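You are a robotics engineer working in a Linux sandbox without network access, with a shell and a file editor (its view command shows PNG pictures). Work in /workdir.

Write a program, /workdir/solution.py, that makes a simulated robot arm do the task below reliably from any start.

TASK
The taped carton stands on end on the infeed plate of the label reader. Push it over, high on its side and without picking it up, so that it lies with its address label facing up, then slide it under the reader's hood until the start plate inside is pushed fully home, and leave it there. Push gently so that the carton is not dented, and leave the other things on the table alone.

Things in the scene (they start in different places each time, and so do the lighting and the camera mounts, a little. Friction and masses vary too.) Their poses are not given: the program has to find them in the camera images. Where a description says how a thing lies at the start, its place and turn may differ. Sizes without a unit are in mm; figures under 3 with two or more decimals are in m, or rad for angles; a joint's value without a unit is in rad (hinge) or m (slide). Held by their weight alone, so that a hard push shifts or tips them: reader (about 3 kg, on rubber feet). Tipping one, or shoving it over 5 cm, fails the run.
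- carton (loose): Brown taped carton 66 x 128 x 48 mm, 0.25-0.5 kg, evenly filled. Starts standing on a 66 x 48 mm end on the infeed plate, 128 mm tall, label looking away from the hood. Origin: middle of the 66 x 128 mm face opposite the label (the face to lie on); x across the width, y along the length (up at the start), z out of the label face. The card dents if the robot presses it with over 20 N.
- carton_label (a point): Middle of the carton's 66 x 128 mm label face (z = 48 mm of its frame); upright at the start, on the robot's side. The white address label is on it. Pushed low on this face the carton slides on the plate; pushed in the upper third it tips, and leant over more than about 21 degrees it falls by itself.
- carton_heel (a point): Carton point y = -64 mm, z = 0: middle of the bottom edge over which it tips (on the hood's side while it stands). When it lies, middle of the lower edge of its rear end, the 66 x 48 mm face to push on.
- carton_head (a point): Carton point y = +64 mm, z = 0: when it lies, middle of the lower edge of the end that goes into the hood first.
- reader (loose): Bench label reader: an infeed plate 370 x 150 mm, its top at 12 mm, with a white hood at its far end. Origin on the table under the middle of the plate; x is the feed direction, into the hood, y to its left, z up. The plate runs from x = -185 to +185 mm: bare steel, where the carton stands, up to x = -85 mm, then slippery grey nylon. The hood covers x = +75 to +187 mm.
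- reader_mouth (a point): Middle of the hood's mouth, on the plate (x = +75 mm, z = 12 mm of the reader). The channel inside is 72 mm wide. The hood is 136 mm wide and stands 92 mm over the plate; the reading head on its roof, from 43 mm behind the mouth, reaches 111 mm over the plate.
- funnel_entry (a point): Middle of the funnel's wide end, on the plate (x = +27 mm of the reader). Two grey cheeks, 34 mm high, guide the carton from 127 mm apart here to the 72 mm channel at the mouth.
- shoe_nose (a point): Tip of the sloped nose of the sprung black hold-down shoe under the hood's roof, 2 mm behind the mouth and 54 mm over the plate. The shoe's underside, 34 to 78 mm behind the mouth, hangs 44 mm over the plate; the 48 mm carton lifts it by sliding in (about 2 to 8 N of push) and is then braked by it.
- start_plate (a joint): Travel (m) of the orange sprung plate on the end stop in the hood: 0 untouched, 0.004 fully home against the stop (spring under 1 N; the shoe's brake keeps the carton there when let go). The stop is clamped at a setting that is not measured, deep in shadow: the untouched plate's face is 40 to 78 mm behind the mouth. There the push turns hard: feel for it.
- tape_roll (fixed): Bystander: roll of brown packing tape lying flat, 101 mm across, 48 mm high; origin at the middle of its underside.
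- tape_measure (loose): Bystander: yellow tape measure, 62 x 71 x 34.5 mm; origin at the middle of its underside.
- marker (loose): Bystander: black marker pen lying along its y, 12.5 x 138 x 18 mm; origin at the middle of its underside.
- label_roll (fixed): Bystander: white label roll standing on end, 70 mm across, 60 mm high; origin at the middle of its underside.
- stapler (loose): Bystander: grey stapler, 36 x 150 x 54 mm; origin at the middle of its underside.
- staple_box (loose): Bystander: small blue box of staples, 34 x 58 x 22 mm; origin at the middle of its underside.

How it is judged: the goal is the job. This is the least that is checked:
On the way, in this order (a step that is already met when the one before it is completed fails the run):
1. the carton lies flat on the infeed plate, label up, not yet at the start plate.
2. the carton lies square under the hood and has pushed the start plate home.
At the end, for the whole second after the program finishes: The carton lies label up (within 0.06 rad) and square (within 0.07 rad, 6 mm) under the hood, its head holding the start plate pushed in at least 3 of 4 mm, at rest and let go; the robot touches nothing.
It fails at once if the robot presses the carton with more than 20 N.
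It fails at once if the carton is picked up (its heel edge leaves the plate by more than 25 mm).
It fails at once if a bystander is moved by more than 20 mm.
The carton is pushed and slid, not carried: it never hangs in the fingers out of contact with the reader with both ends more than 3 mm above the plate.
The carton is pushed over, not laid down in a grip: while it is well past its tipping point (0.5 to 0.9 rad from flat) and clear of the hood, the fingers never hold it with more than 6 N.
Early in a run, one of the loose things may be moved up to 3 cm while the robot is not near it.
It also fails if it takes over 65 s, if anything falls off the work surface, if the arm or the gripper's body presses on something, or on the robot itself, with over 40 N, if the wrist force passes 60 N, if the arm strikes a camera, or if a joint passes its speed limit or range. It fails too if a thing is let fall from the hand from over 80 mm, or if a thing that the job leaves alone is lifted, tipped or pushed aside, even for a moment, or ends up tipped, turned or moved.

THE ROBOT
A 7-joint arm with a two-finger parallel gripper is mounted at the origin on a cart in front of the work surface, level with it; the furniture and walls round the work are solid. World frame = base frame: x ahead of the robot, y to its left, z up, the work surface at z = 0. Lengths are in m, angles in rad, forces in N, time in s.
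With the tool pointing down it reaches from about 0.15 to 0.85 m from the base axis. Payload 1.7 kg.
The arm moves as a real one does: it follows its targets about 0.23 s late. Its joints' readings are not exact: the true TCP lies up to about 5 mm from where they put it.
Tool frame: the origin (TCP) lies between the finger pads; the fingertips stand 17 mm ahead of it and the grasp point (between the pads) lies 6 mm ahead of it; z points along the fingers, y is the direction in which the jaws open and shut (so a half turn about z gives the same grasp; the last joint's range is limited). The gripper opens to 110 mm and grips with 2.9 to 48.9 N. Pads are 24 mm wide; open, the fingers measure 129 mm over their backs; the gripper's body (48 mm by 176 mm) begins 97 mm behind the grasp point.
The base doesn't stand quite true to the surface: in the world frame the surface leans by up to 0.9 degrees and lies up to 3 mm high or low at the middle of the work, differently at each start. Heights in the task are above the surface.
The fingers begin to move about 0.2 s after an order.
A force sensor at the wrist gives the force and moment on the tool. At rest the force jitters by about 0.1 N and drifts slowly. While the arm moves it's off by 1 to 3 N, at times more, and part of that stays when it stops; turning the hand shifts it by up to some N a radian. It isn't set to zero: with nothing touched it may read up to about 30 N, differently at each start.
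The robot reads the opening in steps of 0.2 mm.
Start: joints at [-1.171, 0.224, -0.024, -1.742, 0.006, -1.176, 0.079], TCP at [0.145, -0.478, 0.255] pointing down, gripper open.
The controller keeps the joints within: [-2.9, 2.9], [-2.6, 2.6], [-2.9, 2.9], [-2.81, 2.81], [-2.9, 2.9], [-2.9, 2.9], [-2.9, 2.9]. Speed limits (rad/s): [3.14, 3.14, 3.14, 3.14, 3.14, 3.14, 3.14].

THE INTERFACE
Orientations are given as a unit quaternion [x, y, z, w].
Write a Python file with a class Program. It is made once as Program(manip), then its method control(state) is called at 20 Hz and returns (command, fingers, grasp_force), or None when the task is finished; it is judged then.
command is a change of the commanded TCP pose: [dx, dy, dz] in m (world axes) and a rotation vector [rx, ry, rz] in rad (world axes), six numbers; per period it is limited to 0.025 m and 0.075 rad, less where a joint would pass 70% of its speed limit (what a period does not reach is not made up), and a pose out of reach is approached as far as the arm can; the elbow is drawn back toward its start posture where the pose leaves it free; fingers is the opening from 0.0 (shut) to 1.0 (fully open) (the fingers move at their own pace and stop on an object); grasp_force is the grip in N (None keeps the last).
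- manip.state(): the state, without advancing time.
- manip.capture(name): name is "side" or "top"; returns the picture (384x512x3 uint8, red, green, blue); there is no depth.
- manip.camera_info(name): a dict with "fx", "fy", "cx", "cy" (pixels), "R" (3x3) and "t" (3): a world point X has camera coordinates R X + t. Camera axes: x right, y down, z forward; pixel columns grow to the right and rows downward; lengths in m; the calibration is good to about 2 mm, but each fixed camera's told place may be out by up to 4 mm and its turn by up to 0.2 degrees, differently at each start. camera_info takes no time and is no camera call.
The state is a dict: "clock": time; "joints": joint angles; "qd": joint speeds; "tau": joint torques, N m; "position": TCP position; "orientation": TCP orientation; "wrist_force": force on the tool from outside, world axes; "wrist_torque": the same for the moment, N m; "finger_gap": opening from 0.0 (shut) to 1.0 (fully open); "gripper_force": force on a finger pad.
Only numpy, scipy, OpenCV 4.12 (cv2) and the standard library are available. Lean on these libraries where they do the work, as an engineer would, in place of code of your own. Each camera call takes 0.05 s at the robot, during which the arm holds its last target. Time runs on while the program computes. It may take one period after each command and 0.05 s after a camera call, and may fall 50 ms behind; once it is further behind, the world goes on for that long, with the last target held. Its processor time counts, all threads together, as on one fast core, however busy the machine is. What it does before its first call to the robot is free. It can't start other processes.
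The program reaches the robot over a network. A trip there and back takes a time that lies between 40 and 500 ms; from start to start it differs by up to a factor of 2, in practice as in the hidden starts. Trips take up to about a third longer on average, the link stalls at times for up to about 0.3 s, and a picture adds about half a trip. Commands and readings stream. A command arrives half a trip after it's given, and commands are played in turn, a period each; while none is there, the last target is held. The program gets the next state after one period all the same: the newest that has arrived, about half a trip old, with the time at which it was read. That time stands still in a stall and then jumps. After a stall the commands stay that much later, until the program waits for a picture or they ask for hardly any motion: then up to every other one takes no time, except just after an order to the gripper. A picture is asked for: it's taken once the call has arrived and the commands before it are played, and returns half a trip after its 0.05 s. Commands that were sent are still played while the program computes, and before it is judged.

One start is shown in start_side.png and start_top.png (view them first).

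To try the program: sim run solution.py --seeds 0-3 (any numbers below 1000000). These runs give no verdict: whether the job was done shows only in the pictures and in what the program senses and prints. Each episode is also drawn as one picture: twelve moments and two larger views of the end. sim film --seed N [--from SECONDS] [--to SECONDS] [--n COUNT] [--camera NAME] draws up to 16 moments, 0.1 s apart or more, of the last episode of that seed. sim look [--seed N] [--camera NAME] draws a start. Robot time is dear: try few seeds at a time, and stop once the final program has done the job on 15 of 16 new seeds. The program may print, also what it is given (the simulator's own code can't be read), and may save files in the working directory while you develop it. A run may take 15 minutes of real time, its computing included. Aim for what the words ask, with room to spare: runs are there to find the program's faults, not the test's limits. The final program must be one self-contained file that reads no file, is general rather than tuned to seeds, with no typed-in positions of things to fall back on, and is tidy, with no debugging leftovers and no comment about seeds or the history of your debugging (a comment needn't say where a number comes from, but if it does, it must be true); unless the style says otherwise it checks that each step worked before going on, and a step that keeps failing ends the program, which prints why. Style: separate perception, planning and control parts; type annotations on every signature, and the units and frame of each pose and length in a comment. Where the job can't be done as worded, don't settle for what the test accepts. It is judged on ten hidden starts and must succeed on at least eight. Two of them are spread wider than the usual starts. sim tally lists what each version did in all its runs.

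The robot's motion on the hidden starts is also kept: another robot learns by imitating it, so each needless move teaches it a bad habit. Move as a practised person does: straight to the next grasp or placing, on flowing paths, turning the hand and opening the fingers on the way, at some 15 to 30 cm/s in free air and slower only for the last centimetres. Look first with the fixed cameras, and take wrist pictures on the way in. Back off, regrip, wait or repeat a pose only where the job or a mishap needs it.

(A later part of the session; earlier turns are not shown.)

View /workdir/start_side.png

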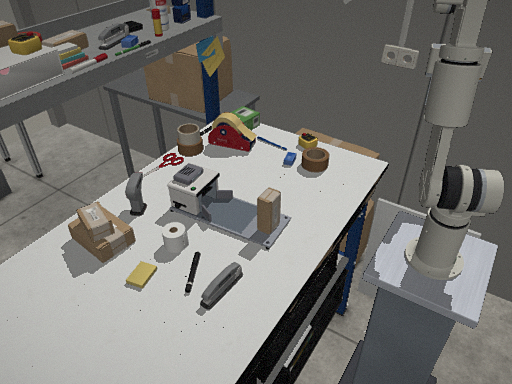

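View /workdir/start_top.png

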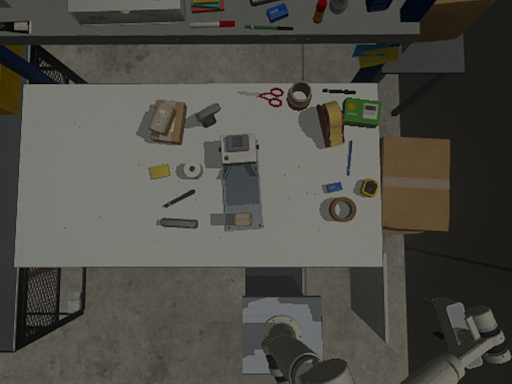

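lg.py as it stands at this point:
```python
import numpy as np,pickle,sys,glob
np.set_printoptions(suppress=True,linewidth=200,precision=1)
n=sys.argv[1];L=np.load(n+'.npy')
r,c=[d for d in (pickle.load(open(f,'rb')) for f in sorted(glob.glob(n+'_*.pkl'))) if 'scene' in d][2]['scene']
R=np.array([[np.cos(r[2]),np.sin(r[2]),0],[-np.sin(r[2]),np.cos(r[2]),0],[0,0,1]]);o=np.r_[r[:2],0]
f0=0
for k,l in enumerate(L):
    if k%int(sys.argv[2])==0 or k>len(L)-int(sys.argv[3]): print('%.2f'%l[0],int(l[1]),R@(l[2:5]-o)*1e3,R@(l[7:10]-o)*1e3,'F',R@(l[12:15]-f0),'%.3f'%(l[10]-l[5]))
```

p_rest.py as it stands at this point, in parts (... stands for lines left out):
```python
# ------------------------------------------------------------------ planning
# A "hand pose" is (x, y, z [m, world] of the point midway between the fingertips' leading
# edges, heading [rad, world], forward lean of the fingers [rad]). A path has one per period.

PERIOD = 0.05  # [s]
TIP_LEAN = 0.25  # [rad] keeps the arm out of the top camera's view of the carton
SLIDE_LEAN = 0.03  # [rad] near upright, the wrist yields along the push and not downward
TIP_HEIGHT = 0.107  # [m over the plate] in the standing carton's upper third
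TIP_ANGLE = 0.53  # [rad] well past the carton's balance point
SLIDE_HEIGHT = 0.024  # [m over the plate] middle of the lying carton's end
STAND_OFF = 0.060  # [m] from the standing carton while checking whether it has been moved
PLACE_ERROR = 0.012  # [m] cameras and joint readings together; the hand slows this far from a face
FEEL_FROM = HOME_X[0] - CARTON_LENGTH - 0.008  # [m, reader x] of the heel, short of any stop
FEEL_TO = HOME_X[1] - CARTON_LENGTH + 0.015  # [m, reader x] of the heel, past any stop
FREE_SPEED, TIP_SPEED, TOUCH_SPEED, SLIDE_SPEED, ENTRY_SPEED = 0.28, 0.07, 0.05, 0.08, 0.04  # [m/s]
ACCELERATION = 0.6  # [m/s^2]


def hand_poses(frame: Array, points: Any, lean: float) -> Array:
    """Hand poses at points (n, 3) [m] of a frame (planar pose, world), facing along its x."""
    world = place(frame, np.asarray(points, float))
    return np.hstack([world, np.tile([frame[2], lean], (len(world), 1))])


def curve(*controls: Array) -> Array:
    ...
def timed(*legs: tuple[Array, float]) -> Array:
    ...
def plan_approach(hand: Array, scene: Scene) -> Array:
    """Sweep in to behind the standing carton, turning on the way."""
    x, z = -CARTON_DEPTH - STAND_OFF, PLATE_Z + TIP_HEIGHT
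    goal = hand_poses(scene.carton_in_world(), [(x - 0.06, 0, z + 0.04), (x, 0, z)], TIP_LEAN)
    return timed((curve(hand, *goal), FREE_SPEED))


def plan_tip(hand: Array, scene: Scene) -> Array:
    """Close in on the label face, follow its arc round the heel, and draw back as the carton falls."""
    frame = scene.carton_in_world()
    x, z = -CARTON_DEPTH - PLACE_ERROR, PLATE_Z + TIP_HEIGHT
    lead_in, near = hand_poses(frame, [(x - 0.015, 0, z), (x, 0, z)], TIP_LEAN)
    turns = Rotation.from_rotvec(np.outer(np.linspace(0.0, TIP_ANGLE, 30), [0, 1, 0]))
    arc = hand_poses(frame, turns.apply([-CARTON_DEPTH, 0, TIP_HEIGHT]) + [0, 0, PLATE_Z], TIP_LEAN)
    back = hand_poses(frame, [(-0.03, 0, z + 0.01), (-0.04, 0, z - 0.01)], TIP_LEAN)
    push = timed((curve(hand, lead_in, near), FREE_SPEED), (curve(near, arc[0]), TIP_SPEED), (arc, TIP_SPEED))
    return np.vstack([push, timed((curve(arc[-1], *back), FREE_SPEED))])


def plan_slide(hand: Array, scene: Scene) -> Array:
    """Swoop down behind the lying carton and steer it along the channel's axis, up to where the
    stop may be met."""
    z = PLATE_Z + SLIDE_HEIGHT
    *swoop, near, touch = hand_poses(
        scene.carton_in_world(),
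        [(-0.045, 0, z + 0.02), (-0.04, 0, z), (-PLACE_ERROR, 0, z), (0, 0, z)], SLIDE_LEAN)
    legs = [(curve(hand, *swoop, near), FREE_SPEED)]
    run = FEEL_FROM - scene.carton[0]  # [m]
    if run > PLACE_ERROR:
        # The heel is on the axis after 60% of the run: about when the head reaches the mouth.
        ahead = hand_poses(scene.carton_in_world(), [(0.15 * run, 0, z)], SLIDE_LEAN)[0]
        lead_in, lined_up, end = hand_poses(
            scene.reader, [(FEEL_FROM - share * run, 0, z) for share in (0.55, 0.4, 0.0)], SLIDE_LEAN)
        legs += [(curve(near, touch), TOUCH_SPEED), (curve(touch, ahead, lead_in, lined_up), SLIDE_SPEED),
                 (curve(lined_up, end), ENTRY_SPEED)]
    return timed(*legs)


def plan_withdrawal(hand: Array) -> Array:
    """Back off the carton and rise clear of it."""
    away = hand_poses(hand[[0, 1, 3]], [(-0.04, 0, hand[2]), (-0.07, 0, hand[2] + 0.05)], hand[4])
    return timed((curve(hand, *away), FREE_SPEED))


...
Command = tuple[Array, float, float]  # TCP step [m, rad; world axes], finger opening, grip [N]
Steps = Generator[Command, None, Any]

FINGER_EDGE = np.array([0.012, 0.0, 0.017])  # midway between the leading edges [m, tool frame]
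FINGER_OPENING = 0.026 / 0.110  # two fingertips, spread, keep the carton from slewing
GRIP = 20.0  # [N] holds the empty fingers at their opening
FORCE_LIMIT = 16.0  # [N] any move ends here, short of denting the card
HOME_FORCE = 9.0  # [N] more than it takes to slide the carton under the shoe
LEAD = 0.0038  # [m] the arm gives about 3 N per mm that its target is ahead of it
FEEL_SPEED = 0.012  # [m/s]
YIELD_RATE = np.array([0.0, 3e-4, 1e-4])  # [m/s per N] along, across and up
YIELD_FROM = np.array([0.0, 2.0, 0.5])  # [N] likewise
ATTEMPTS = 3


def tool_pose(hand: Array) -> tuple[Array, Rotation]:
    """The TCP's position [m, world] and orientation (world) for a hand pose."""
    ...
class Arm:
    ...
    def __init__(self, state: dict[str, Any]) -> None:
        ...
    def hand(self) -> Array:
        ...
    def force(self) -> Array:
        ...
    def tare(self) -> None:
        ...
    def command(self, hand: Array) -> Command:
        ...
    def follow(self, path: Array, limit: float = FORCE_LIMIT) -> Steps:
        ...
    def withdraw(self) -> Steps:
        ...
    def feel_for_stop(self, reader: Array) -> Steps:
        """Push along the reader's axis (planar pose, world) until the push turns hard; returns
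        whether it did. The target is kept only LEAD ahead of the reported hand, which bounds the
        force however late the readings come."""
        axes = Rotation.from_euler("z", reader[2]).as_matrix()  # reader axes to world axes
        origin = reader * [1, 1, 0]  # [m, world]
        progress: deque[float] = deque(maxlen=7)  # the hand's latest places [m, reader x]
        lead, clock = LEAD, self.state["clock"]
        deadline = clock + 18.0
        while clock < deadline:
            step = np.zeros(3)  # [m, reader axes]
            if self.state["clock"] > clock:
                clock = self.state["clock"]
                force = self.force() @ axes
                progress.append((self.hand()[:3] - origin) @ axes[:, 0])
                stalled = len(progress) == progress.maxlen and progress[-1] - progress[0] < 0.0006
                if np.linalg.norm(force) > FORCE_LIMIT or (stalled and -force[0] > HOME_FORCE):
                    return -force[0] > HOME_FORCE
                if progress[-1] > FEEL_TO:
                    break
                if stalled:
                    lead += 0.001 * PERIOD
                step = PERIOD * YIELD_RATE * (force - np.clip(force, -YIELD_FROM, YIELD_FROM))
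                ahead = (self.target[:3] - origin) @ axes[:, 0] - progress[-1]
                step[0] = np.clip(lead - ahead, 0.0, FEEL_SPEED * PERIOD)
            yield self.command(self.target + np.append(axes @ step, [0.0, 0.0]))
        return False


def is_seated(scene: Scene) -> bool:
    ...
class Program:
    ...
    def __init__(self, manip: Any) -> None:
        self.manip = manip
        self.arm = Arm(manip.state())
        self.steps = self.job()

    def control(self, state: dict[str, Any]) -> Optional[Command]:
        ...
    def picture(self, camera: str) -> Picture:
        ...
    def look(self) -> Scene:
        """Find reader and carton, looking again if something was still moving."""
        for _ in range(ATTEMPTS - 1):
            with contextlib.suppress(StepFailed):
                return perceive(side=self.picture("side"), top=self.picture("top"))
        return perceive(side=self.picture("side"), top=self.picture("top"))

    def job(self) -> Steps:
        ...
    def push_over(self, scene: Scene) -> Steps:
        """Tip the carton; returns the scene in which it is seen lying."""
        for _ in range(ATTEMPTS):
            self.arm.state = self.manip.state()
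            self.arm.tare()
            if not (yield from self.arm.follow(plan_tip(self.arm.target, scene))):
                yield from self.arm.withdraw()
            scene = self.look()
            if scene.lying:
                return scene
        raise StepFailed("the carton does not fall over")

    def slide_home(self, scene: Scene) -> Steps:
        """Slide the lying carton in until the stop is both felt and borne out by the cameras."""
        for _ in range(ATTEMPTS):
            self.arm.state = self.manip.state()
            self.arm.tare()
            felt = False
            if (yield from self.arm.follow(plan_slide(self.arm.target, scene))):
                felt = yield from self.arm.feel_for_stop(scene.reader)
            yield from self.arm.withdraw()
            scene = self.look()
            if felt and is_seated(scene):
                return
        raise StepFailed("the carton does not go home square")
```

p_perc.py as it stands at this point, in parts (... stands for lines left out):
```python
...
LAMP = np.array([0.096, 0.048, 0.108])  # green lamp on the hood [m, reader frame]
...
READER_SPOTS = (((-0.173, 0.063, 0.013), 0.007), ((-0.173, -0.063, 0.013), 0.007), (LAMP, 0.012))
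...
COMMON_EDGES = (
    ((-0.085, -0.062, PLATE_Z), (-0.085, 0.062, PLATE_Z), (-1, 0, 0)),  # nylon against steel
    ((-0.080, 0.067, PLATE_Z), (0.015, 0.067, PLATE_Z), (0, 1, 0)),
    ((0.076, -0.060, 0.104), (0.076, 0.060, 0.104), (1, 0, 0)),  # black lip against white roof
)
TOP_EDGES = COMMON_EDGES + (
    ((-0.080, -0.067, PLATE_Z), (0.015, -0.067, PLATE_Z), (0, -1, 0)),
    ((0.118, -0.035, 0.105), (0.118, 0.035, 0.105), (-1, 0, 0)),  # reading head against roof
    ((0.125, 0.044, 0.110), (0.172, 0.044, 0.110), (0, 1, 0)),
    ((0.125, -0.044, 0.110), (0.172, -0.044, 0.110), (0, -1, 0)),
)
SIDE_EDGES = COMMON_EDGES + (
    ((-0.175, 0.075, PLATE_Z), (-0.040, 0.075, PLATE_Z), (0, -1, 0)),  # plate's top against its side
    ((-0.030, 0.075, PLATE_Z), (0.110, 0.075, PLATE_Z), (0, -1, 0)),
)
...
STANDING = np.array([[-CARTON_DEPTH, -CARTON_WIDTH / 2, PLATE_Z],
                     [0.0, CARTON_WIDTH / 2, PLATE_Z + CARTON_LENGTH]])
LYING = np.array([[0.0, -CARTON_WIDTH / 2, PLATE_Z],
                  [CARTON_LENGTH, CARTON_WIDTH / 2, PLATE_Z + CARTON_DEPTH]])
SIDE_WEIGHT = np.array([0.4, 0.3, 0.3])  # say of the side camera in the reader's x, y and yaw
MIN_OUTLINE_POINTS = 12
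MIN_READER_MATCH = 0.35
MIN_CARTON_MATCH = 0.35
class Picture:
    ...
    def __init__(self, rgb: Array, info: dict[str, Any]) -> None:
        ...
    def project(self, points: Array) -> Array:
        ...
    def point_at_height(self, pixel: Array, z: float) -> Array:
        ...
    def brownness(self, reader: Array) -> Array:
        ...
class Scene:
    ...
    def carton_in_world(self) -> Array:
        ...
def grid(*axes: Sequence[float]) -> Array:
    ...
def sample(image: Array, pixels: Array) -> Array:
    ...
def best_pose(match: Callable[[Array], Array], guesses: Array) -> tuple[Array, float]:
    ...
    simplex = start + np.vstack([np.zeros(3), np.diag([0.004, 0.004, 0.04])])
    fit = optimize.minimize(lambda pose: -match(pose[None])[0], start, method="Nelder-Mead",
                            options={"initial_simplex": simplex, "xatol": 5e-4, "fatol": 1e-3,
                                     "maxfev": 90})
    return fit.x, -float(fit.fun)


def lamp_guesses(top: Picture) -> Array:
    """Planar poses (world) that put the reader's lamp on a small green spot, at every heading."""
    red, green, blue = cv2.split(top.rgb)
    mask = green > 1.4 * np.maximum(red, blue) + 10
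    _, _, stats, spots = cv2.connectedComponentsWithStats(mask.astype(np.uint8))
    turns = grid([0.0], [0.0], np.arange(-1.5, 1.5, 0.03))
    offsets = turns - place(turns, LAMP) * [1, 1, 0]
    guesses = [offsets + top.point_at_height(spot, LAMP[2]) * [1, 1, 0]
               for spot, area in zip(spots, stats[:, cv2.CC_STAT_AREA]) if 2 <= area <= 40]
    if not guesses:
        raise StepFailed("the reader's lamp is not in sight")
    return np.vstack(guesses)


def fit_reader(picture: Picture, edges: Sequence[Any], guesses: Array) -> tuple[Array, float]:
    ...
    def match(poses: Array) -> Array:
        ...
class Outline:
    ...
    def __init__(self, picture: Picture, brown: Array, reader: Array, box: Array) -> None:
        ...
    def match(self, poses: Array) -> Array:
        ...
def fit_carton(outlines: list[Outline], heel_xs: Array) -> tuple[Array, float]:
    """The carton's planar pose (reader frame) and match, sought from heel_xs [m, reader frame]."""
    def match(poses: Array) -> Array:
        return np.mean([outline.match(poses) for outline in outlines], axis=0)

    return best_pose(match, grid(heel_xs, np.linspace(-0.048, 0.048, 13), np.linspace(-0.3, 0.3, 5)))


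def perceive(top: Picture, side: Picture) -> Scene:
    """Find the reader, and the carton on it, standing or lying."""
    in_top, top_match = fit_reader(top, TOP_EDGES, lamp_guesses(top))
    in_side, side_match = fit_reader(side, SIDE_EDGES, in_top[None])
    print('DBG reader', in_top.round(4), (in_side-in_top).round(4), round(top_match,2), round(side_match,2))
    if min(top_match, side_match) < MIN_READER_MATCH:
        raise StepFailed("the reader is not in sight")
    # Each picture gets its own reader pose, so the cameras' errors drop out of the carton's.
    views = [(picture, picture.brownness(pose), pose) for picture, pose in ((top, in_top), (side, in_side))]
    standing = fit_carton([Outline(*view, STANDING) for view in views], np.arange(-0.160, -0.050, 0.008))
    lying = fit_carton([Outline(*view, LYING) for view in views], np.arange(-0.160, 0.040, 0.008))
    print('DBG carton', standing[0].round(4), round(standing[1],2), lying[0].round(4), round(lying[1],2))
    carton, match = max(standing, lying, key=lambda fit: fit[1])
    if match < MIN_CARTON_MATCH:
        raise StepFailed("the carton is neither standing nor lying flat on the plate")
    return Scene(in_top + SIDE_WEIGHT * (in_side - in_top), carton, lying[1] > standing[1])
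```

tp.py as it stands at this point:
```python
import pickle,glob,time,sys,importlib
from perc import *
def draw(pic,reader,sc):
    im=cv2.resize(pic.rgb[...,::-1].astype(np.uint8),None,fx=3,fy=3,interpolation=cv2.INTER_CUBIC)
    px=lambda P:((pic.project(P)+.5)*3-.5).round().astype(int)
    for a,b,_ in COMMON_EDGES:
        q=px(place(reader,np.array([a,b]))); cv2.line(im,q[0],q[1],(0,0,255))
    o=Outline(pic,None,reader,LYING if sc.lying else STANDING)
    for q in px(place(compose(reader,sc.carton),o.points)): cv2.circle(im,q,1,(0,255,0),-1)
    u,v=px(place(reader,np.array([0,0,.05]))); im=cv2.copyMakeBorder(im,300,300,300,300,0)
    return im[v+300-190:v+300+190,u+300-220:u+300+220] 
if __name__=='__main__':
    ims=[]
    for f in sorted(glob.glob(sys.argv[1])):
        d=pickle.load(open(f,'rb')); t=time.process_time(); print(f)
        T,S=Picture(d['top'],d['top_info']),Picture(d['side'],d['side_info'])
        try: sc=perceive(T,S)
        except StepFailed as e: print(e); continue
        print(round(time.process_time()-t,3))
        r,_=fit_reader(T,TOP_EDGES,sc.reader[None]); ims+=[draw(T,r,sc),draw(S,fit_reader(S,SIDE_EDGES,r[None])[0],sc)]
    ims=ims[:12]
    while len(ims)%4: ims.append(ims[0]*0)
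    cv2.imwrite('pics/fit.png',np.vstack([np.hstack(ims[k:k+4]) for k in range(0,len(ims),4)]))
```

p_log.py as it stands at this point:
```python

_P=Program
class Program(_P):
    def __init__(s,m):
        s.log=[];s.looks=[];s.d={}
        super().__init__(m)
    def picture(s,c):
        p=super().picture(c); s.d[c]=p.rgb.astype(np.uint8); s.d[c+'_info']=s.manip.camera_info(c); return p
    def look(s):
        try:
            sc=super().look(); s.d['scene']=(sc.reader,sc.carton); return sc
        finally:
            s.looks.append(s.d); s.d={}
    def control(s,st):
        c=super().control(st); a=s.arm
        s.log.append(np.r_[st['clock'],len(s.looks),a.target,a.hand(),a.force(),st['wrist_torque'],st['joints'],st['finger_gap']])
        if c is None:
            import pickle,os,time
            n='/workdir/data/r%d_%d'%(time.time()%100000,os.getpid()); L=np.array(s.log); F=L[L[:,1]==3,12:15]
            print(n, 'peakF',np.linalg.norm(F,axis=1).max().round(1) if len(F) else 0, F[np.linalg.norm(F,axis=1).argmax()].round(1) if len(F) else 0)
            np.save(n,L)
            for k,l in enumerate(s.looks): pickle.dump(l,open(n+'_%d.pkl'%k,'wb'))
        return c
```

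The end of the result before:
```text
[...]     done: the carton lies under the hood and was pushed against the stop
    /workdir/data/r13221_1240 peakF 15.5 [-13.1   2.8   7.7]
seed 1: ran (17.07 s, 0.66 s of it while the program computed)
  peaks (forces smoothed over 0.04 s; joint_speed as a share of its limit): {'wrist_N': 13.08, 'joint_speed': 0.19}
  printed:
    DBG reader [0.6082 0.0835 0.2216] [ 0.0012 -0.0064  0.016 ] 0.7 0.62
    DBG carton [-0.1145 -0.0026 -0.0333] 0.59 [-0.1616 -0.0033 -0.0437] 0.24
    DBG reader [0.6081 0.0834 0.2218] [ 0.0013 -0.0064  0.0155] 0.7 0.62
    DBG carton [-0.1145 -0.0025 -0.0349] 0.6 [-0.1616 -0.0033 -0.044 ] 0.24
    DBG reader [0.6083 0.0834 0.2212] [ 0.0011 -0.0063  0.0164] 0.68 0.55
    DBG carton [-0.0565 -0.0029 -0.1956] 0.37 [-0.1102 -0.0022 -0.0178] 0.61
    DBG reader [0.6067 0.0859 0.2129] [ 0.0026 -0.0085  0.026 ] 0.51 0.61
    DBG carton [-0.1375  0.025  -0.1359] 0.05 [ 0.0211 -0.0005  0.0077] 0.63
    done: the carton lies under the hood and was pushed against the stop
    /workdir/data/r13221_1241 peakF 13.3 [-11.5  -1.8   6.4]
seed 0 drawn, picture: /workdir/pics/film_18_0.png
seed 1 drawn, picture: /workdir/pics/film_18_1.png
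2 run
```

```bash
cd /workdir; python3 lg.py data/r13221_1240 3 50 | tail -n +40;python3 lg.py data/r13221_1241 3 50 | tail -n +50; python3 tp.py 'data/r13221_124*_[123].pkl' >/dev/null
```

View /workdir/pics/fit.png

```text
7.38 3 [-117.7    7.1   36.1] [-143.4    4.3   80. ] F [-0.5 -0.2  0.6] 0.029
7.53 3 [-109.1    7.3   36. ] [-137.3    5.2   57.2] F [-0.3  0.4 -0.3] 0.012
7.68 3 [-101.6    7.6   36. ] [-124.5    7.2   41.5] F [-0.6 -0.1 -0.3] 0.005
7.83 3 [-90.4   6.6  36. ] [-114.4    7.3   37.7] F [-0.2  0.1 -0.2] 0.006
7.97 3 [-78.8   4.4  36. ] [-106.     7.4   37.3] F [-0.6 -0.2  0.1] 0.014
8.12 3 [-67.1   2.1  36. ] [-96.8   7.1  37.1] F [-3.5  0.6  3.1] 0.021
8.28 3 [-55.4   0.3  36. ] [-84.3   5.4  37. ] F [-2.3  0.4  2.3] 0.020
8.43 3 [-47.8   0.   36. ] [-72.6   3.1  36.7] F [-2.4  0.2  2.4] 0.013
8.58 3 [-41.8   0.   36. ] [-60.4   0.9  36.6] F [-2.2  0.3  1.9] 0.005
8.72 3 [-35.8   0.   36. ] [-51.8  -0.1  36.5] F [-1.9  0.2  2.5] 0.001
8.88 3 [-29.8   0.   36. ] [-44.7  -0.3  36.5] F [-2.4  0.   1.8] 0.000
9.03 3 [-23.8   0.   36. ] [-38.4  -0.3  36.6] F [-2.3 -0.6  2.3] 0.000
9.17 3 [-17.9   0.   36. ] [-33.   -0.3  36.5] F [-2.1 -0.1  1.7] 0.000
9.33 3 [-17.   0.  36.] [-28.4  -0.3  36.5] F [-7.8 -0.   7.5] -0.000
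9.45 3 [-17.    0.   36.1] [-23.8  -0.3  36.5] F [-8.  -0.1  7.5] -0.000
9.62 3 [-16.2   0.   36.2] [-19.9  -0.6  36.4] F [-7.9  0.6  7.5] -0.001
9.78 3 [-15.1   0.   36.3] [-18.9  -0.7  36.5] F [-8.2  0.5  7.2] -0.001
9.91 3 [-14.9   0.   36.4] [-18.7  -0.8  36.4] F [-8.1  0.5  6.6] -0.001
10.07 3 [-13.8   0.   36.5] [-17.6  -0.9  36.5] F [-8.1  0.4  6.2] -0.001
10.22 3 [-13.2   0.   36.6] [-17.   -1.   36.5] F [-8.   0.6  5.9] -0.001
10.38 3 [-12.    0.   36.6] [-15.8  -1.2  36.6] F [-4.9  0.3  2.3] -0.001
10.53 3 [-10.8   0.   36.6] [-14.6  -1.2  36.6] F [-4.9  0.2  1.5] -0.001
10.68 3 [-9.5  0.  36.6] [-13.3  -1.   36.7] F [-4.3 -0.2 -0. ] -0.001
10.82 3 [-7.8  0.  36.6] [-11.6  -0.7  36.7] F [-3.8 -0.6 -1.3] -0.001
10.97 3 [-6.6  0.  36.6] [-10.4  -0.5  36.9] F [-3.7 -0.6 -1.6] -0.000
11.11 3 [-5.3  0.  36.6] [-9.1 -0.4 37.1] F [-3.9 -0.6 -2. ] -0.000
11.28 3 [-3.7  0.  36.6] [-7.5 -0.4 37.1] F [-4.2 -0.5 -2. ] -0.000
11.43 3 [-2.3  0.  36.6] [-6.1 -0.3 37.2] F [-3.8 -0.5 -2.3] 0.000
11.57 3 [-0.8  0.  36.5] [-4.6 -0.2 37.2] F [-3.8 -0.2 -2.1] 0.000
11.72 3 [ 0.6  0.  36.5] [-3.2 -0.2 37.1] F [-3.7 -0.2 -2. ] 0.000
11.88 3 [ 2.   0.  36.5] [-1.8 -0.2 37.1] F [-3.7 -0.3 -2.3] 0.000
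12.03 3 [ 3.5  0.  36.5] [-0.3 -0.3 37.1] F [-3.5 -0.3 -2.5] 0.000
12.18 3 [ 4.9  0.  36.4] [ 1.1 -0.2 37.1] F [-3.5  0.  -2.3] 0.000
12.32 3 [ 6.2  0.  36.4] [ 2.4 -0.2 37. ] F [-3.8  0.2 -2.3] 0.000
12.47 3 [ 7.6  0.  36.4] [ 3.8 -0.2 37. ] F [-3.8  0.2 -2.2] 0.000
12.62 3 [ 9.1  0.  36.4] [ 5.3 -0.1 37. ] F [-3.5 -0.  -2.3] 0.000
12.78 3 [10.4  0.  36.3] [ 6.6  0.  36.9] F [-3.6  0.  -2.5] 0.001
12.93 3 [11.8  0.  36.3] [ 8.   0.2 36.9] F [-3.5 -0.3 -2.3] 0.001
13.07 3 [13.1  0.  36.3] [ 9.3  0.2 36.9] F [-3.2 -0.1 -2.4] 0.001
13.22 3 [14.6  0.  36.2] [10.8  0.1 36.9] F [-3.5 -0.2 -2.3] 0.001
13.38 3 [16.   0.  36.2] [12.2 -0.1 36.9] F [-3.6  0.1 -2.5] 0.000
13.43 3 [16.5  0.  36.2] [12.7 -0.1 36.8] F [-3.7  0.2 -2.3] 0.000
13.47 3 [16.9  0.  36.2] [13.1 -0.1 36.8] F [-3.9  0.2 -2.4] 0.000
13.53 3 [17.4  0.  36.2] [13.6 -0.2 36.8] F [-3.8  0.2 -2.3] 0.000
13.58 3 [17.9  0.  36.2] [14.1 -0.2 36.8] F [-3.7  0.2 -2.3] 0.000
13.62 3 [18.4  0.  36.2] [14.6 -0.2 36.8] F [-3.8 -0.  -2.5] 0.000
13.66 3 [18.7  0.  36.2] [14.9 -0.2 36.8] F [-3.6 -0.1 -2.4] 0.000
13.73 3 [19.3  0.  36.1] [15.7 -0.3 36.8] F [-3.6  0.1 -2.2] 0.000
13.78 3 [19.8  0.  36.1] [16.  -0.2 36.8] F [-3.6  0.  -2.1] 0.000
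13.81 3 [20.1  0.  36.1] [16.3 -0.3 36.8] F [-3.9 -0.  -2.1] -0.000
13.88 3 [20.7  0.  36.1] [16.9 -0.3 36.8] F [-3.9  0.2 -2. ] 0.000
13.93 3 [21.3  0.  36.1] [17.5 -0.3 36.8] F [-3.9  0.1 -1.8] -0.000
13.98 3 [21.8  0.  36.1] [18.  -0.3 36.8] F [-4.   0.1 -1.5] -0.000
14.03 3 [22.2  0.  36.1] [18.4 -0.3 36.8] F [-4.   0.1 -1.8] 0.000
14.07 3 [22.6  0.  36.1] [18.8 -0.3 36.8] F [-4.   0.3 -1.6] -0.000
14.13 3 [23.2  0.  36.1] [19.4 -0.3 36.8] F [-4.   0.2 -1.6] -0.000
14.18 3 [23.6  0.  36.1] [19.8 -0.3 36.8] F [-4.2  0.2 -1.4] -0.000
14.23 3 [24.   0.  36.1] [20.2 -0.3 36.7] F [-4.6 -0.  -0.8] -0.000
14.28 3 [24.4  0.  36.1] [20.6 -0.3 36.8] F [-4.6 -0.1 -0.8] -0.000
14.32 3 [24.9  0.  36.1] [21.1 -0.3 36.7] F [-4.6  0.  -0.8] 0.000
14.38 3 [25.4  0.  36.1] [21.6 -0.3 36.7] F [-4.8 -0.2 -0.4] 0.000
14.43 3 [25.9  0.  36.1] [22.1 -0.4 36.8] F [-4.9 -0.2 -0.5] -0.000
14.47 3 [26.3  0.  36.1] [22.5 -0.3 36.8] F [-4.9 -0.2 -0.2] 0.000
14.53 3 [26.8  0.  36.1] [23.  -0.3 36.7] F [-5.1 -0.2  0.1] -0.000
14.57 3 [27.2  0.  36.1] [23.4 -0.3 36.7] F [-5.1 -0.3  0.2] 0.000
14.62 3 [27.6  0.  36.1] [23.8 -0.3 36.7] F [-5.2 -0.4  0.2] -0.000
14.68 3 [27.8  0.  36.1] [24.  -0.3 36.7] F [-7.1  0.   1.9] -0.000
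14.72 3 [27.9  0.  36.1] [24.1 -0.4 36.7] F [-7.8 -0.2  2.4] -0.000
14.78 3 [28.   0.  36.1] [24.2 -0.4 36.6] F [-8.9 -0.1  3.6] -0.000
14.83 3 [28.1  0.  36.1] [24.3 -0.4 36.6] F [-10.   -0.2   4.3] -0.000
14.86 3 [28.1  0.  36.2] [24.3 -0.4 36.6] F [-10.4  -0.2   4.8] -0.000
14.93 3 [28.3  0.  36.2] [24.5 -0.3 36.7] F [-11.4  -0.2   5.9] -0.000
14.97 3 [23.7 -0.4 36.6] [24.5 -0.4 36.6] F [-12.3  -0.2   6.7] 0.000
15.03 3 [21.5 -0.4 36.7] [24.5 -0.4 36.6] F [-13.   -0.4   7.2] 0.000
15.07 3 [17.7 -0.4 37. ] [24.6 -0.4 36.6] F [-13.4  -0.5   7.7] 0.000
15.11 3 [12.6 -0.4 37.8] [24.5 -0.4 36.6] F [-13.5  -0.5   7.6] 0.000
15.17 3 [ 6.  -0.4 39.4] [24.5 -0.4 36.6] F [-13.3  -0.7   7.4] 0.000
15.22 3 [-1.7 -0.4 42.4] [24.5 -0.4 36.6] F [-12.1  -0.5   7.1] 0.000
15.26 3 [-10.2  -0.4  47.2] [24.5 -0.4 36.7] F [-8.6  0.4  3.5] -0.000
15.33 3 [-19.1  -0.4  53.9] [24.1 -0.6 36.8] F [-1.4  0.1 -1.7] -0.000
15.38 3 [-26.6  -0.4  61.2] [23.2 -0.9 37.4] F [ 0.8 -0.3 -0.2] -0.001
15.42 3 [-32.6  -0.4  67.9] [20.4 -1.4 38.2] F [ 0.4 -0.5  0.3] -0.001
15.47 3 [-37.1  -0.4  73.9] [13.9 -1.8 39.7] F [ 0.3 -0.3 -0.3] -0.002
15.53 3 [-40.6  -0.4  78.8] [ 6.8 -1.7 41.9] F [ 0.1 -0.4 -0.7] -0.002
15.57 3 [-43.   -0.4  82.6] [-0.9 -1.6 45.3] F [-0.1 -0.8 -0.2] -0.001
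15.63 3 [-44.6  -0.4  85.1] [-9.3 -1.1 50.9] F [ 0.3 -0.  -0.3] -0.001
15.68 3 [-45.3  -0.4  86.2] [-15.   -0.9  55.6] F [ 0.4  0.1 -0.3] -0.000
15.72 3 [-45.5  -0.4  86.6] [-21.3  -0.8  61.6] F [0.2 0.1 0.3] -0.000
15.78 4 [-45.5  -0.4  86.6] [-26.7  -0.7  67.5] F [-0.4  0.3 -0.1] -0.000
9.08 3 [-31.3  -0.   36. ] [-47.3  -0.4  36.2] F [-0.9 -0.5 -0.1] 0.000
9.22 3 [-25.3  -0.   36. ] [-41.7  -0.3  36.2] F [-0.8 -0.1 -0. ] 0.000
9.38 3 [-19.3  -0.   36. ] [-34.9  -0.3  36.2] F [-1.4 -0.1 -0.7] 0.000
9.54 3 [-17.  -0.  36.] [-30.1  -0.4  36. ] F [-4.9  0.3  3.4] -0.000
9.68 3 [-17.  -0.  36.] [-23.9  -0.5  36. ] F [-4.1 -0.3  1.4] -0.000
9.83 3 [-16.  -0.  36.] [-19.4  -0.4  36. ] F [-4.5 -0.2  1.4] -0.000
9.98 3 [-14.2   0.   36. ] [-18.   -0.4  36. ] F [-4.7 -0.1  0.3] -0.000
10.13 3 [-12.8   0.   36. ] [-16.5  -0.2  36.2] F [-2.6 -0.4 -1.5] 0.000
10.27 3 [-11.3   0.   36. ] [-15.1  -0.2  36.2] F [-2.4 -0.4 -1.7] 0.000
10.43 3 [-9.8  0.  36. ] [-13.6  -0.2  36.2] F [-2.4 -0.3 -1.4] 0.000
10.57 3 [-8.3  0.  36. ] [-12.1  -0.2  36.2] F [-2.5 -0.1 -1.8] 0.000
10.73 3 [-6.9  0.  36. ] [-10.7  -0.2  36.2] F [-2.4 -0.2 -1.9] 0.000
10.88 3 [-5.4  0.  35.9] [-9.2 -0.2 36.3] F [-2.3 -0.1 -1.9] 0.000
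11.03 3 [-4.   0.  35.9] [-7.7 -0.3 36.2] F [-2.3 -0.  -1.9] 0.000
11.18 3 [-2.5  0.  35.9] [-6.3 -0.3 36.2] F [-2.3 -0.1 -2. ] 0.000
11.32 3 [-1.1  0.  35.9] [-4.9 -0.2 36.1] F [-2.3 -0.2 -2.1] 0.000
11.48 3 [ 0.4  0.  35.8] [-3.4 -0.2 36.2] F [-2.3 -0.3 -2.1] 0.000
11.62 3 [ 1.7  0.  35.8] [-2.1 -0.3 36.1] F [-2.4 -0.3 -2.3] 0.000
11.78 3 [ 3.2  0.  35.8] [-0.6 -0.3 36.1] F [-2.4 -0.3 -2.3] -0.000
11.93 3 [ 4.7  0.  35.8] [ 0.9 -0.3 36.2] F [-2.4 -0.4 -2. ] -0.000
12.07 3 [ 6.   0.  35.7] [ 2.2 -0.3 36.1] F [-2.4 -0.3 -2.2] -0.000
12.23 3 [ 7.6  0.  35.7] [ 3.8 -0.3 36.1] F [-2.6 -0.1 -1.8] -0.000
12.38 3 [ 9.   0.  35.7] [ 5.2 -0.4 36. ] F [-2.5 -0.4 -1.9] -0.000
12.53 3 [10.4  0.  35.7] [ 6.6 -0.3 36. ] F [-2.7 -0.2 -1.4] -0.000
12.67 3 [11.7  0.  35.7] [ 7.9 -0.3 36. ] F [-2.6  0.  -1.1] 0.000
12.73 3 [12.3  0.  35.7] [ 8.6 -0.3 36. ] F [-2.8 -0.1 -1. ] -0.000
12.78 3 [12.8  0.  35.7] [ 9.  -0.3 36.1] F [-2.8  0.  -1.2] 0.000
12.82 3 [13.2  0.  35.7] [ 9.4 -0.3 36. ] F [-2.8  0.1 -1.2] -0.000
12.88 3 [13.8  0.  35.7] [10.  -0.3 36. ] F [-2.5 -0.1 -1.2] 0.000
12.93 3 [14.3  0.  35.7] [10.5 -0.3 36. ] F [-2.5  0.  -1.3] 0.000
12.98 3 [14.7  0.  35.7] [10.9 -0.3 36. ] F [-2.5 -0.3 -1.3] -0.000
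13.03 3 [15.2  0.  35.7] [11.4 -0.3 36. ] F [-2.6 -0.1 -1. ] 0.000
13.07 3 [15.6  0.  35.7] [11.8 -0.3 36. ] F [-2.6 -0.2 -1.1] -0.000
13.14 3 [16.2  0.  35.7] [12.4 -0.3 36. ] F [-2.6 -0.  -0.9] -0.000
13.18 3 [16.6  0.  35.6] [12.8 -0.3 36. ] F [-2.7 -0.1 -1.1] -0.000
13.23 3 [17.2  0.  35.6] [13.4 -0.3 36. ] F [-2.6 -0.2 -1.1] 0.000
13.28 3 [17.6  0.  35.6] [13.8 -0.3 36. ] F [-2.4  0.1 -1.1] 0.000
13.33 3 [18.1  0.  35.6] [14.3 -0.3 35.9] F [-2.5 -0.  -1.1] 0.000
13.39 3 [18.7  0.  35.6] [14.9 -0.4 36. ] F [-2.6 -0.  -1.1] -0.000
13.44 3 [19.1  0.  35.6] [15.3 -0.3 35.9] F [-2.8 -0.2 -1.1] 0.000
13.48 3 [19.5  0.  35.6] [15.7 -0.3 35.9] F [-2.7 -0.2 -1. ] 0.000
13.54 3 [20.1  0.  35.6] [16.3 -0.3 35.9] F [-2.5 -0.  -1. ] -0.000
13.58 3 [20.4  0.  35.6] [16.6 -0.3 35.9] F [-3.1 -0.1 -0.8] -0.000
13.63 3 [20.8  0.  35.6] [17.  -0.3 35.9] F [-3.2 -0.2 -0.8] -0.000
13.67 3 [21.1  0.  35.6] [17.3 -0.3 35.8] F [-2.8 -0.1 -0.6] 0.000
13.72 3 [21.7  0.  35.6] [17.9 -0.3 35.9] F [-3.1  0.1 -0.9] -0.000
13.78 3 [22.3  0.  35.6] [18.5 -0.3 35.9] F [-3.2  0.  -0.7] 0.000
13.83 3 [22.8  0.  35.6] [19.  -0.3 35.9] F [-3.  -0.1 -0.9] -0.000
13.88 3 [23.2  0.  35.6] [19.4 -0.3 35.9] F [-3.2 -0.  -0.7] -0.000
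13.93 3 [23.5  0.  35.6] [19.7 -0.3 35.8] F [-3.4  0.3 -0.8] -0.000
13.98 3 [24.1  0.  35.6] [20.3 -0.3 35.9] F [-3.5  0.3 -0.4] -0.000
14.03 3 [24.3  0.  35.6] [20.5 -0.4 35.8] F [-4.4  0.4 -0.1] -0.000
14.08 3 [24.4  0.  35.6] [20.6 -0.3 35.8] F [-5.3  0.5  1.3] -0.000
14.13 3 [24.6  0.  35.6] [20.8 -0.4 35.8] F [-6.7  0.7  2.2] -0.000
14.18 3 [24.6  0.  35.6] [20.8 -0.3 35.8] F [-7.2  0.5  3.3] 0.000
14.23 3 [24.7  0.  35.7] [20.9 -0.4 35.8] F [-8.3  0.8  3.9] -0.000
14.28 3 [24.8  0.  35.7] [21.  -0.4 35.8] F [-9.2  1.   4.7] -0.000
14.33 3 [20.2 -0.4 35.8] [21.  -0.4 35.8] F [-10.    0.7   5.3] -0.000
14.38 3 [18.  -0.4 35.8] [21.1 -0.3 35.7] F [-10.7   0.9   5.8] 0.000
14.44 3 [14.3 -0.4 36.1] [21.1 -0.5 35.7] F [-11.2   1.    5.9] -0.000
14.48 3 [ 9.1 -0.4 36.9] [21.2 -0.4 35.8] F [-11.5   1.    6.2] -0.000
14.53 3 [ 2.6 -0.4 38.6] [21.2 -0.4 35.8] F [-11.6   0.8   6.4] -0.000
14.57 3 [-5.1 -0.4 41.6] [21.2 -0.4 35.7] F [-11.4   0.9   6. ] 0.000
14.64 3 [-13.6  -0.4  46.3] [21.1 -0.4 35.7] F [-7.   1.1  4.3] -0.000
14.68 3 [-22.5  -0.4  53. ] [21.  -0.4 35.8] F [-4.6  0.6  1.8] 0.000
14.73 3 [-30.1  -0.4  60.3] [20.4 -0.4 36. ] F [ 0.2  0.2 -0.5] 0.000
14.78 3 [-36.   -0.4  67.1] [18.3 -0.4 36.5] F [ 1.1 -0.4 -0.3] 0.001
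14.83 3 [-40.6  -0.4  73. ] [13.5 -0.4 37.3] F [ 0.9  0.  -0.3] 0.001
14.88 3 [-44.   -0.4  78. ] [ 7.2 -0.5 38.8] F [ 0.8 -0.3  0.1] 0.001
14.93 3 [-46.5  -0.4  81.8] [ 1.3 -0.6 40.9] F [ 0.1 -0.4 -0.7] 0.000
14.99 3 [-48.1  -0.4  84.3] [-8.6 -0.7 46.1] F [ 0.  -0.3 -0.1] 0.000
15.03 3 [-48.7  -0.4  85.4] [-14.3  -0.7  50.4] F [-0.1 -0.8 -0.5] 0.000
15.07 3 [-49.   -0.4  85.8] [-19.8  -0.8  55.2] F [ 0.4 -0.4  0. ] 0.000
15.13 4 [-49.   -0.4  85.8] [-26.9  -0.8  62.3] F [-0.4 -0.4 -0. ] 0.000
```

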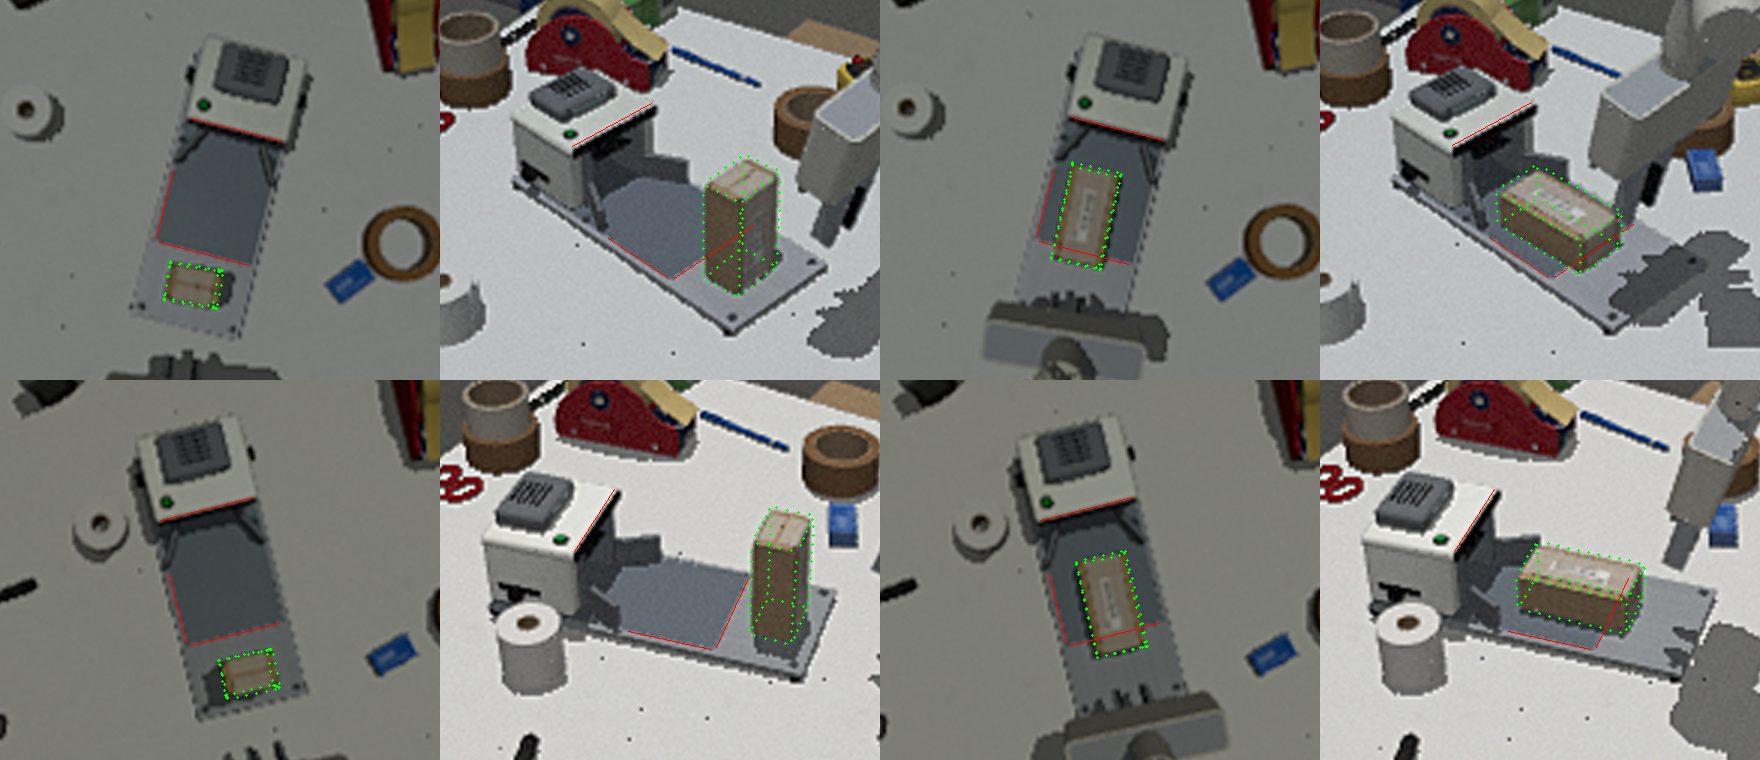

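```bash
cd /workdir; python3 - <<'E'
s=open('p_rest.py').read()
s=s.replace('''TIP_LEAN = 0.25  # [rad] keeps the arm out of the top camera's view of the carton
SLIDE_LEAN = 0.03  # [rad] near upright, the wrist yields along the push and not downward
''','''LEAN = 0.2  # [rad] only the fingertips touch; the hand's body stays back from hood and cameras' view
''')
s=s.replace(", TIP_LEAN)",")").replace(", SLIDE_LEAN)",")").replace(", lean: float)",")").replace("[frame[2], lean]","[frame[2], LEAN]").replace("0.05)], hand[4])","0.05)])")
s=s.replace('''HOME_FORCE = 9.0  # [N] more than it takes to slide the carton under the shoe
LEAD = 0.0038  # [m] the arm gives about 3 N per mm that its target is ahead of it
''','''HOME_FORCE = 8.0  # [N] a standstill under this much push is the stop...
SHOE_FORCE = 11.0  # [N] ...but it takes this much where the shoe's sloped nose may be the cause,
SHOE_UNTIL = HOME_X[0] - CARTON_LENGTH + 0.003  # [m, reader x] which is with the heel short of here
LEAD = 0.0034  # [m] the arm gives 3 to 4 N per mm that its target is ahead of it
LEAD_RATE = 0.0015  # [m/s] at which the lead grows in a standstill, and shrinks back after it
''').replace("3e-4, 1e-4","3e-4, 1.5e-4")
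s=s.replace('''                if np.linalg.norm(force) > FORCE_LIMIT or (stalled and -force[0] > HOME_FORCE):
                    return -force[0] > HOME_FORCE
''','''                hard = -force[0] > (SHOE_FORCE if progress[-1] < SHOE_UNTIL else HOME_FORCE)
                if (stalled and hard) or np.linalg.norm(force) > FORCE_LIMIT:
                    return hard
''').replace('''                if stalled:
                    lead += 0.001 * PERIOD
''','''                lead = max(LEAD, lead + (LEAD_RATE if stalled else -LEAD_RATE / 2) * PERIOD)
''')
s=s.replace('''        self.steps = self.job()
''','''        self.reader: Optional[Array] = None  # where it was last seen (planar pose, world)
        self.steps = self.job()
''')
a=s.index("        for _ in range(ATTEMPTS - 1)");b=s.index("    def job")
s=s[:a]+'''        for tries_left in reversed(range(ATTEMPTS)):
            try:
                scene = perceive(self.picture("side"), self.picture("top"), self.reader)
                break
            except StepFailed:
                if not tries_left:
                    raise
        self.reader = scene.reader
        self.arm.state = self.manip.state()
        self.arm.tare()
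        return scene

'''+s[b:]
s=s.replace('''            self.arm.state = self.manip.state()
            self.arm.tare()
''','').replace('"""Find reader and carton, looking again if something was still moving."""','"""Find reader and carton, looking again if something was still moving. The hand is free\n        and at rest then, so the force sensor is zeroed too."""')
open('p_rest.py','w').write(s)
s=open('p_perc.py').read()
s=s.replace('''def perceive(top: Picture, side: Picture) -> Scene:
    """Find the reader, and the carton on it, standing or lying."""
    in_top, top_match = fit_reader(top, TOP_EDGES, lamp_guesses(top))''','''def perceive(side: Picture, top: Picture, last_reader: Optional[Array]) -> Scene:
    """Find the reader, and the carton on it, standing or lying. last_reader is where the reader was
    seen before (planar pose, world), in case the arm now hides its lamp."""
    guesses = lamp_guesses(top) + ([] if last_reader is None else [last_reader])
    if not guesses:
        raise StepFailed("the reader's lamp is not in sight")
    in_top, top_match = fit_reader(top, TOP_EDGES, np.vstack(guesses))''')
s=s.replace('''    guesses = [offsets + top.point_at_height(spot, LAMP[2]) * [1, 1, 0]
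               for spot, area in zip(spots, stats[:, cv2.CC_STAT_AREA]) if 2 <= area <= 40]
    if not guesses:
        raise StepFailed("the reader's lamp is not in sight")
    return np.vstack(guesses)''','''    return [offsets + top.point_at_height(spot, LAMP[2]) * [1, 1, 0]
            for spot, area in zip(spots, stats[:, cv2.CC_STAT_AREA]) if 2 <= area <= 40]''').replace('def lamp_guesses(top: Picture) -> Array:\n    """Planar poses (world) that put the reader\'s lamp on a small green spot, at every heading."""','def lamp_guesses(top: Picture) -> list[Array]:\n    """For each small green spot, the planar poses (world) of a reader whose lamp it would be."""')
s=s.replace("print('DBG reader', in_top.round(4), (in_side-in_top).round(4), round(top_match,2), round(side_match,2))","print('DBG', in_top.round(3), (in_side-in_top).round(3), round(top_match,2), round(side_match,2), end=' | ')").replace("print('DBG carton', standing[0].round(4), round(standing[1],2), lying[0].round(4), round(lying[1],2))","print(max(standing,lying,key=lambda f:f[1])[0].round(4), round(standing[1],2), round(lying[1],2))")
open('p_perc.py','w').write(s)
E
sed -i '/^import contextlib/d' p_head.py; sed -i 's/perceive(T,S)/perceive(S,T,None)/' tp.py; sed -i 's/^_P=Program/_P=Program;np.set_printoptions(suppress=True)/' p_log.py
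sed -i "s/if len(F) else 0)$/if len(F) else 0,'stop x',place(s.reader*[0,0,-1],L[L[:,1]==3][np.linalg.norm(F,axis=1).argmax(),7:10]-s.reader*[1,1,0]).round(4) if len(F) else 0)/" p_log.py
cat p_head.py p_perc.py > perc.py; cat p_head.py p_perc.py p_rest.py p_log.py > dev.py; sim run dev.py --seeds 2-9
```

```text
seed 2: ran (16.76 s, 0.68 s of it while the program computed)
  peaks (forces smoothed over 0.04 s; joint_speed as a share of its limit): {'wrist_N': 16.06, 'joint_speed': 0.23}
  printed:
    DBG [ 0.588  0.122 -0.212] [-0.001  0.008  0.009] 0.7 0.56 | [-0.1103  0.0071 -0.0193] 0.6 0.25
    DBG [ 0.588  0.122 -0.212] [-0.001  0.008  0.013] 0.69 0.54 | [-0.1099  0.0069 -0.0349] 0.59 0.26
    DBG [ 0.588  0.128 -0.262] [-0.     0.001  0.057] 0.6 0.55 | [-0.106  -0.0071 -0.0193] 0.3 0.47
    DBG [ 0.584  0.113 -0.167] [ 0.003  0.016 -0.036] 0.53 0.58 | [ 0.0151  0.0097 -0.0598] 0.08 0.5
    done: the carton lies under the hood and was pushed against the stop
    /workdir/data/r13316_1332 peakF 16.2 [-13.4   3.2   8.4] stop x [0.0119 0.0095 0.0365]
seed 3: ran (16.4 s, 0.61 s of it while the program computed)
  peaks (forces smoothed over 0.04 s; joint_speed as a share of its limit): {'wrist_N': 15.91, 'joint_speed': 0.16}
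  printed:
    DBG [ 0.581 -0.083  0.038] [ 0.001  0.001 -0.01 ] 0.67 0.67 | [-0.1173 -0.0052 -0.0263] 0.54 0.18
    DBG [ 0.581 -0.083  0.038] [ 0.     0.002 -0.008] 0.67 0.67 | [-0.1172 -0.005  -0.0188] 0.54 0.19
    DBG [ 0.581 -0.083  0.038] [ 0.     0.002 -0.004] 0.62 0.59 | [-0.1138 -0.0014 -0.0736] 0.26 0.57
    DBG [ 0.582 -0.084  0.043] [ 0.     0.002 -0.012] 0.53 0.63 | [ 0.0096 -0.0012 -0.0152] 0.08 0.61
    done: the carton lies under the hood and was pushed against the stop
    /workdir/data/r13312_1337 peakF 15.8 [-12.2   0.4  10. ] stop x [ 0.0071 -0.0002  0.0368]
seed 4: ran (28.34 s, 0.94 s of it while the program computed)
  peaks (forces smoothed over 0.04 s; joint_speed as a share of its limit): {'wrist_N': 15.92, 'joint_speed': 0.24}
  printed:
    DBG [ 0.575  0.109 -0.21 ] [ 0.005 -0.     0.011] 0.69 0.6 | [-0.1103 -0.002  -0.0848] 0.57 0.22
    DBG [ 0.575  0.109 -0.21 ] [ 0.004 -0.     0.01 ] 0.68 0.61 | [-0.1106 -0.0021 -0.085 ] 0.55 0.22
    DBG [ 0.575  0.109 -0.209] [ 0.004 -0.001  0.012] 0.66 0.56 | [-0.1052 -0.0018 -0.0801] 0.37 0.62
    DBG [ 0.575  0.109 -0.21 ] [0.005 0.    0.014] 0.53 0.55 | [ 0.0296  0.0004 -0.1281] 0.07 0.53
    DBG [ 0.574  0.11  -0.211] [ 0.005 -0.     0.015] 0.55 0.52 | [ 0.0285  0.0016 -0.1137] 0.08 0.57
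    DBG [ 0.575  0.11  -0.212] [ 0.005 -0.001  0.013] 0.55 0.52 | [ 0.0285 -0.001  -0.0292] 0.06 0.59
    done: the carton lies under the hood and was pushed against the stop
    /workdir/data/r13325_1335 peakF 16.7 [-14.    3.1   8.6] stop x [ 0.0299 -0.0003  0.0361]
seed 5: ran (18.66 s, 0.64 s of it while the program computed)
  peaks (forces smoothed over 0.04 s; joint_speed as a share of its limit): {'wrist_N': 15.37, 'joint_speed': 0.26}
  printed:
    DBG [ 0.519  0.213 -0.114] [ 0.002 -0.002  0.004] 0.63 0.76 | [-0.1188 -0.0004 -0.0097] 0.63 0.23
    DBG [ 0.52   0.213 -0.114] [ 0.002 -0.002  0.004] 0.64 0.76 | [-0.1186 -0.0007 -0.0166] 0.63 0.23
    DBG [ 0.519  0.213 -0.114] [ 0.002 -0.002  0.007] 0.62 0.71 | [-0.1164 -0.0015 -0.0923] 0.31 0.63
    DBG [ 0.52   0.213 -0.115] [ 0.001 -0.002  0.009] 0.59 0.74 | [ 0.0181 -0.0031  0.0274] 0.11 0.6
    done: the carton lies under the hood and was pushed against the stop
    /workdir/data/r13316_1336 peakF 15.7 [-13.5   1.5   7.9] stop x [ 0.0174 -0.0001  0.0359]
seed 6: ran (14.18 s, 0.67 s of it while the program computed)
  peaks (forces smoothed over 0.04 s; joint_speed as a share of its limit): {'wrist_N': 14.02, 'joint_speed': 0.17}
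  printed:
    DBG [ 0.587 -0.012 -0.063] [0.002 0.    0.005] 0.63 0.68 | [-0.1002 -0.0028  0.0097] 0.52 0.24
    DBG [ 0.586 -0.012 -0.064] [0.002 0.    0.006] 0.63 0.68 | [-0.1002 -0.0029  0.0054] 0.51 0.24
    DBG [ 0.587 -0.013 -0.054] [ 0.001  0.001 -0.003] 0.5 0.69 | [-0.0974  0.0041 -0.0534] 0.27 0.56
    DBG [ 0.586 -0.012 -0.064] [0.002 0.    0.009] 0.48 0.69 | [-0.0032 -0.0014 -0.0117] 0.06 0.62
    done: the carton lies under the hood and was pushed against the stop
    /workdir/data/r13327_1365 peakF 14.6 [-12.4   1.9   7.3] stop x [-0.0074 -0.0011  0.0357]
seed 7: ran (16.37 s, 0.65 s of it while the program computed)
  peaks (forces smoothed over 0.04 s; joint_speed as a share of its limit): {'wrist_N': 15.88, 'joint_speed': 0.18}
  printed:
    DBG [ 0.583  0.039 -0.14 ] [-0.     0.     0.001] 0.69 0.66 | [-0.114   0.0031  0.0538] 0.53 0.21
    DBG [ 0.583  0.039 -0.14 ] [-0.     0.     0.002] 0.69 0.67 | [-0.1143  0.003   0.0514] 0.52 0.21
    DBG [ 0.583  0.039 -0.139] [-0.  0.  0.] 0.59 0.6 | [-0.1114  0.0085  0.0411] 0.35 0.58
    DBG [ 0.583  0.039 -0.141] [0.    0.    0.004] 0.65 0.58 | [ 0.0067 -0.0021 -0.0085] 0.06 0.64
    done: the carton lies under the hood and was pushed against the stop
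    /workdir/data/r13334_1373 peakF 16.4 [-13.4   2.    9.2] stop x [ 0.0032 -0.0006  0.0364]
seed 8: ran (16.22 s, 0.65 s of it while the program computed)
  peaks (forces smoothed over 0.04 s; joint_speed as a share of its limit): {'wrist_N': 12.1, 'joint_speed': 0.16}
  printed:
    DBG [0.591 0.083 0.146] [ 0.001 -0.006  0.008] 0.65 0.66 | [-0.1033 -0.0032  0.0091] 0.58 0.24
    DBG [0.591 0.083 0.145] [ 0.002 -0.007  0.008] 0.65 0.66 | [-0.1034 -0.0033  0.0116] 0.58 0.25
    DBG [0.59  0.084 0.138] [ 0.001 -0.007  0.017] 0.53 0.57 | [-0.1009 -0.0031 -0.0247] 0.35 0.54
    DBG [0.592 0.084 0.139] [ 0.    -0.007  0.015] 0.69 0.67 | [ 0.0033 -0.      0.0122] 0.14 0.59
    done: the carton lies under the hood and was pushed against the stop
    /workdir/data/r13340_1376 peakF 12.4 [-11.3  -0.5   5.2] stop x [0.0018 0.     0.0357]
seed 9: ran (15.22 s, 0.62 s of it while the program computed)
  peaks (forces smoothed over 0.04 s; joint_speed as a share of its limit): {'wrist_N': 12.08, 'joint_speed': 0.16}
  printed:
    DBG [0.617 0.057 0.141] [-0.008  0.013  0.017] 0.65 0.54 | [-0.1053  0.0042  0.1103] 0.53 0.22
    DBG [0.617 0.057 0.141] [-0.008  0.013  0.016] 0.65 0.54 | [-0.1053  0.0042  0.1095] 0.53 0.23
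    DBG [0.616 0.058 0.132] [-0.007  0.012  0.023] 0.5 0.52 | [-0.1022  0.007   0.0695] 0.35 0.53
    DBG [0.617 0.056 0.148] [-0.007  0.014  0.016] 0.5 0.52 | [ 0.0127  0.0024 -0.023 ] 0.05 0.6
    done: the carton lies under the hood and was pushed against the stop
    /workdir/data/r13345_1389 peakF 12.8 [-11.2  -1.3   6.1] stop x [0.009  0.001  0.0356]
seed 2 drawn, picture: /workdir/pics/film_26_2.png
seed 3 drawn, picture: /workdir/pics/film_26_3.png
seed 4 drawn, picture: /workdir/pics/film_26_4.png
seed 5 drawn, picture: /workdir/pics/film_26_5.png
seed 6 drawn, picture: /workdir/pics/film_26_6.png
seed 7 drawn, picture: /workdir/pics/film_26_7.png
seed 8 drawn, picture: /workdir/pics/film_26_8.png
seed 9 drawn, picture: /workdir/pics/film_26_9.png
8 run
```

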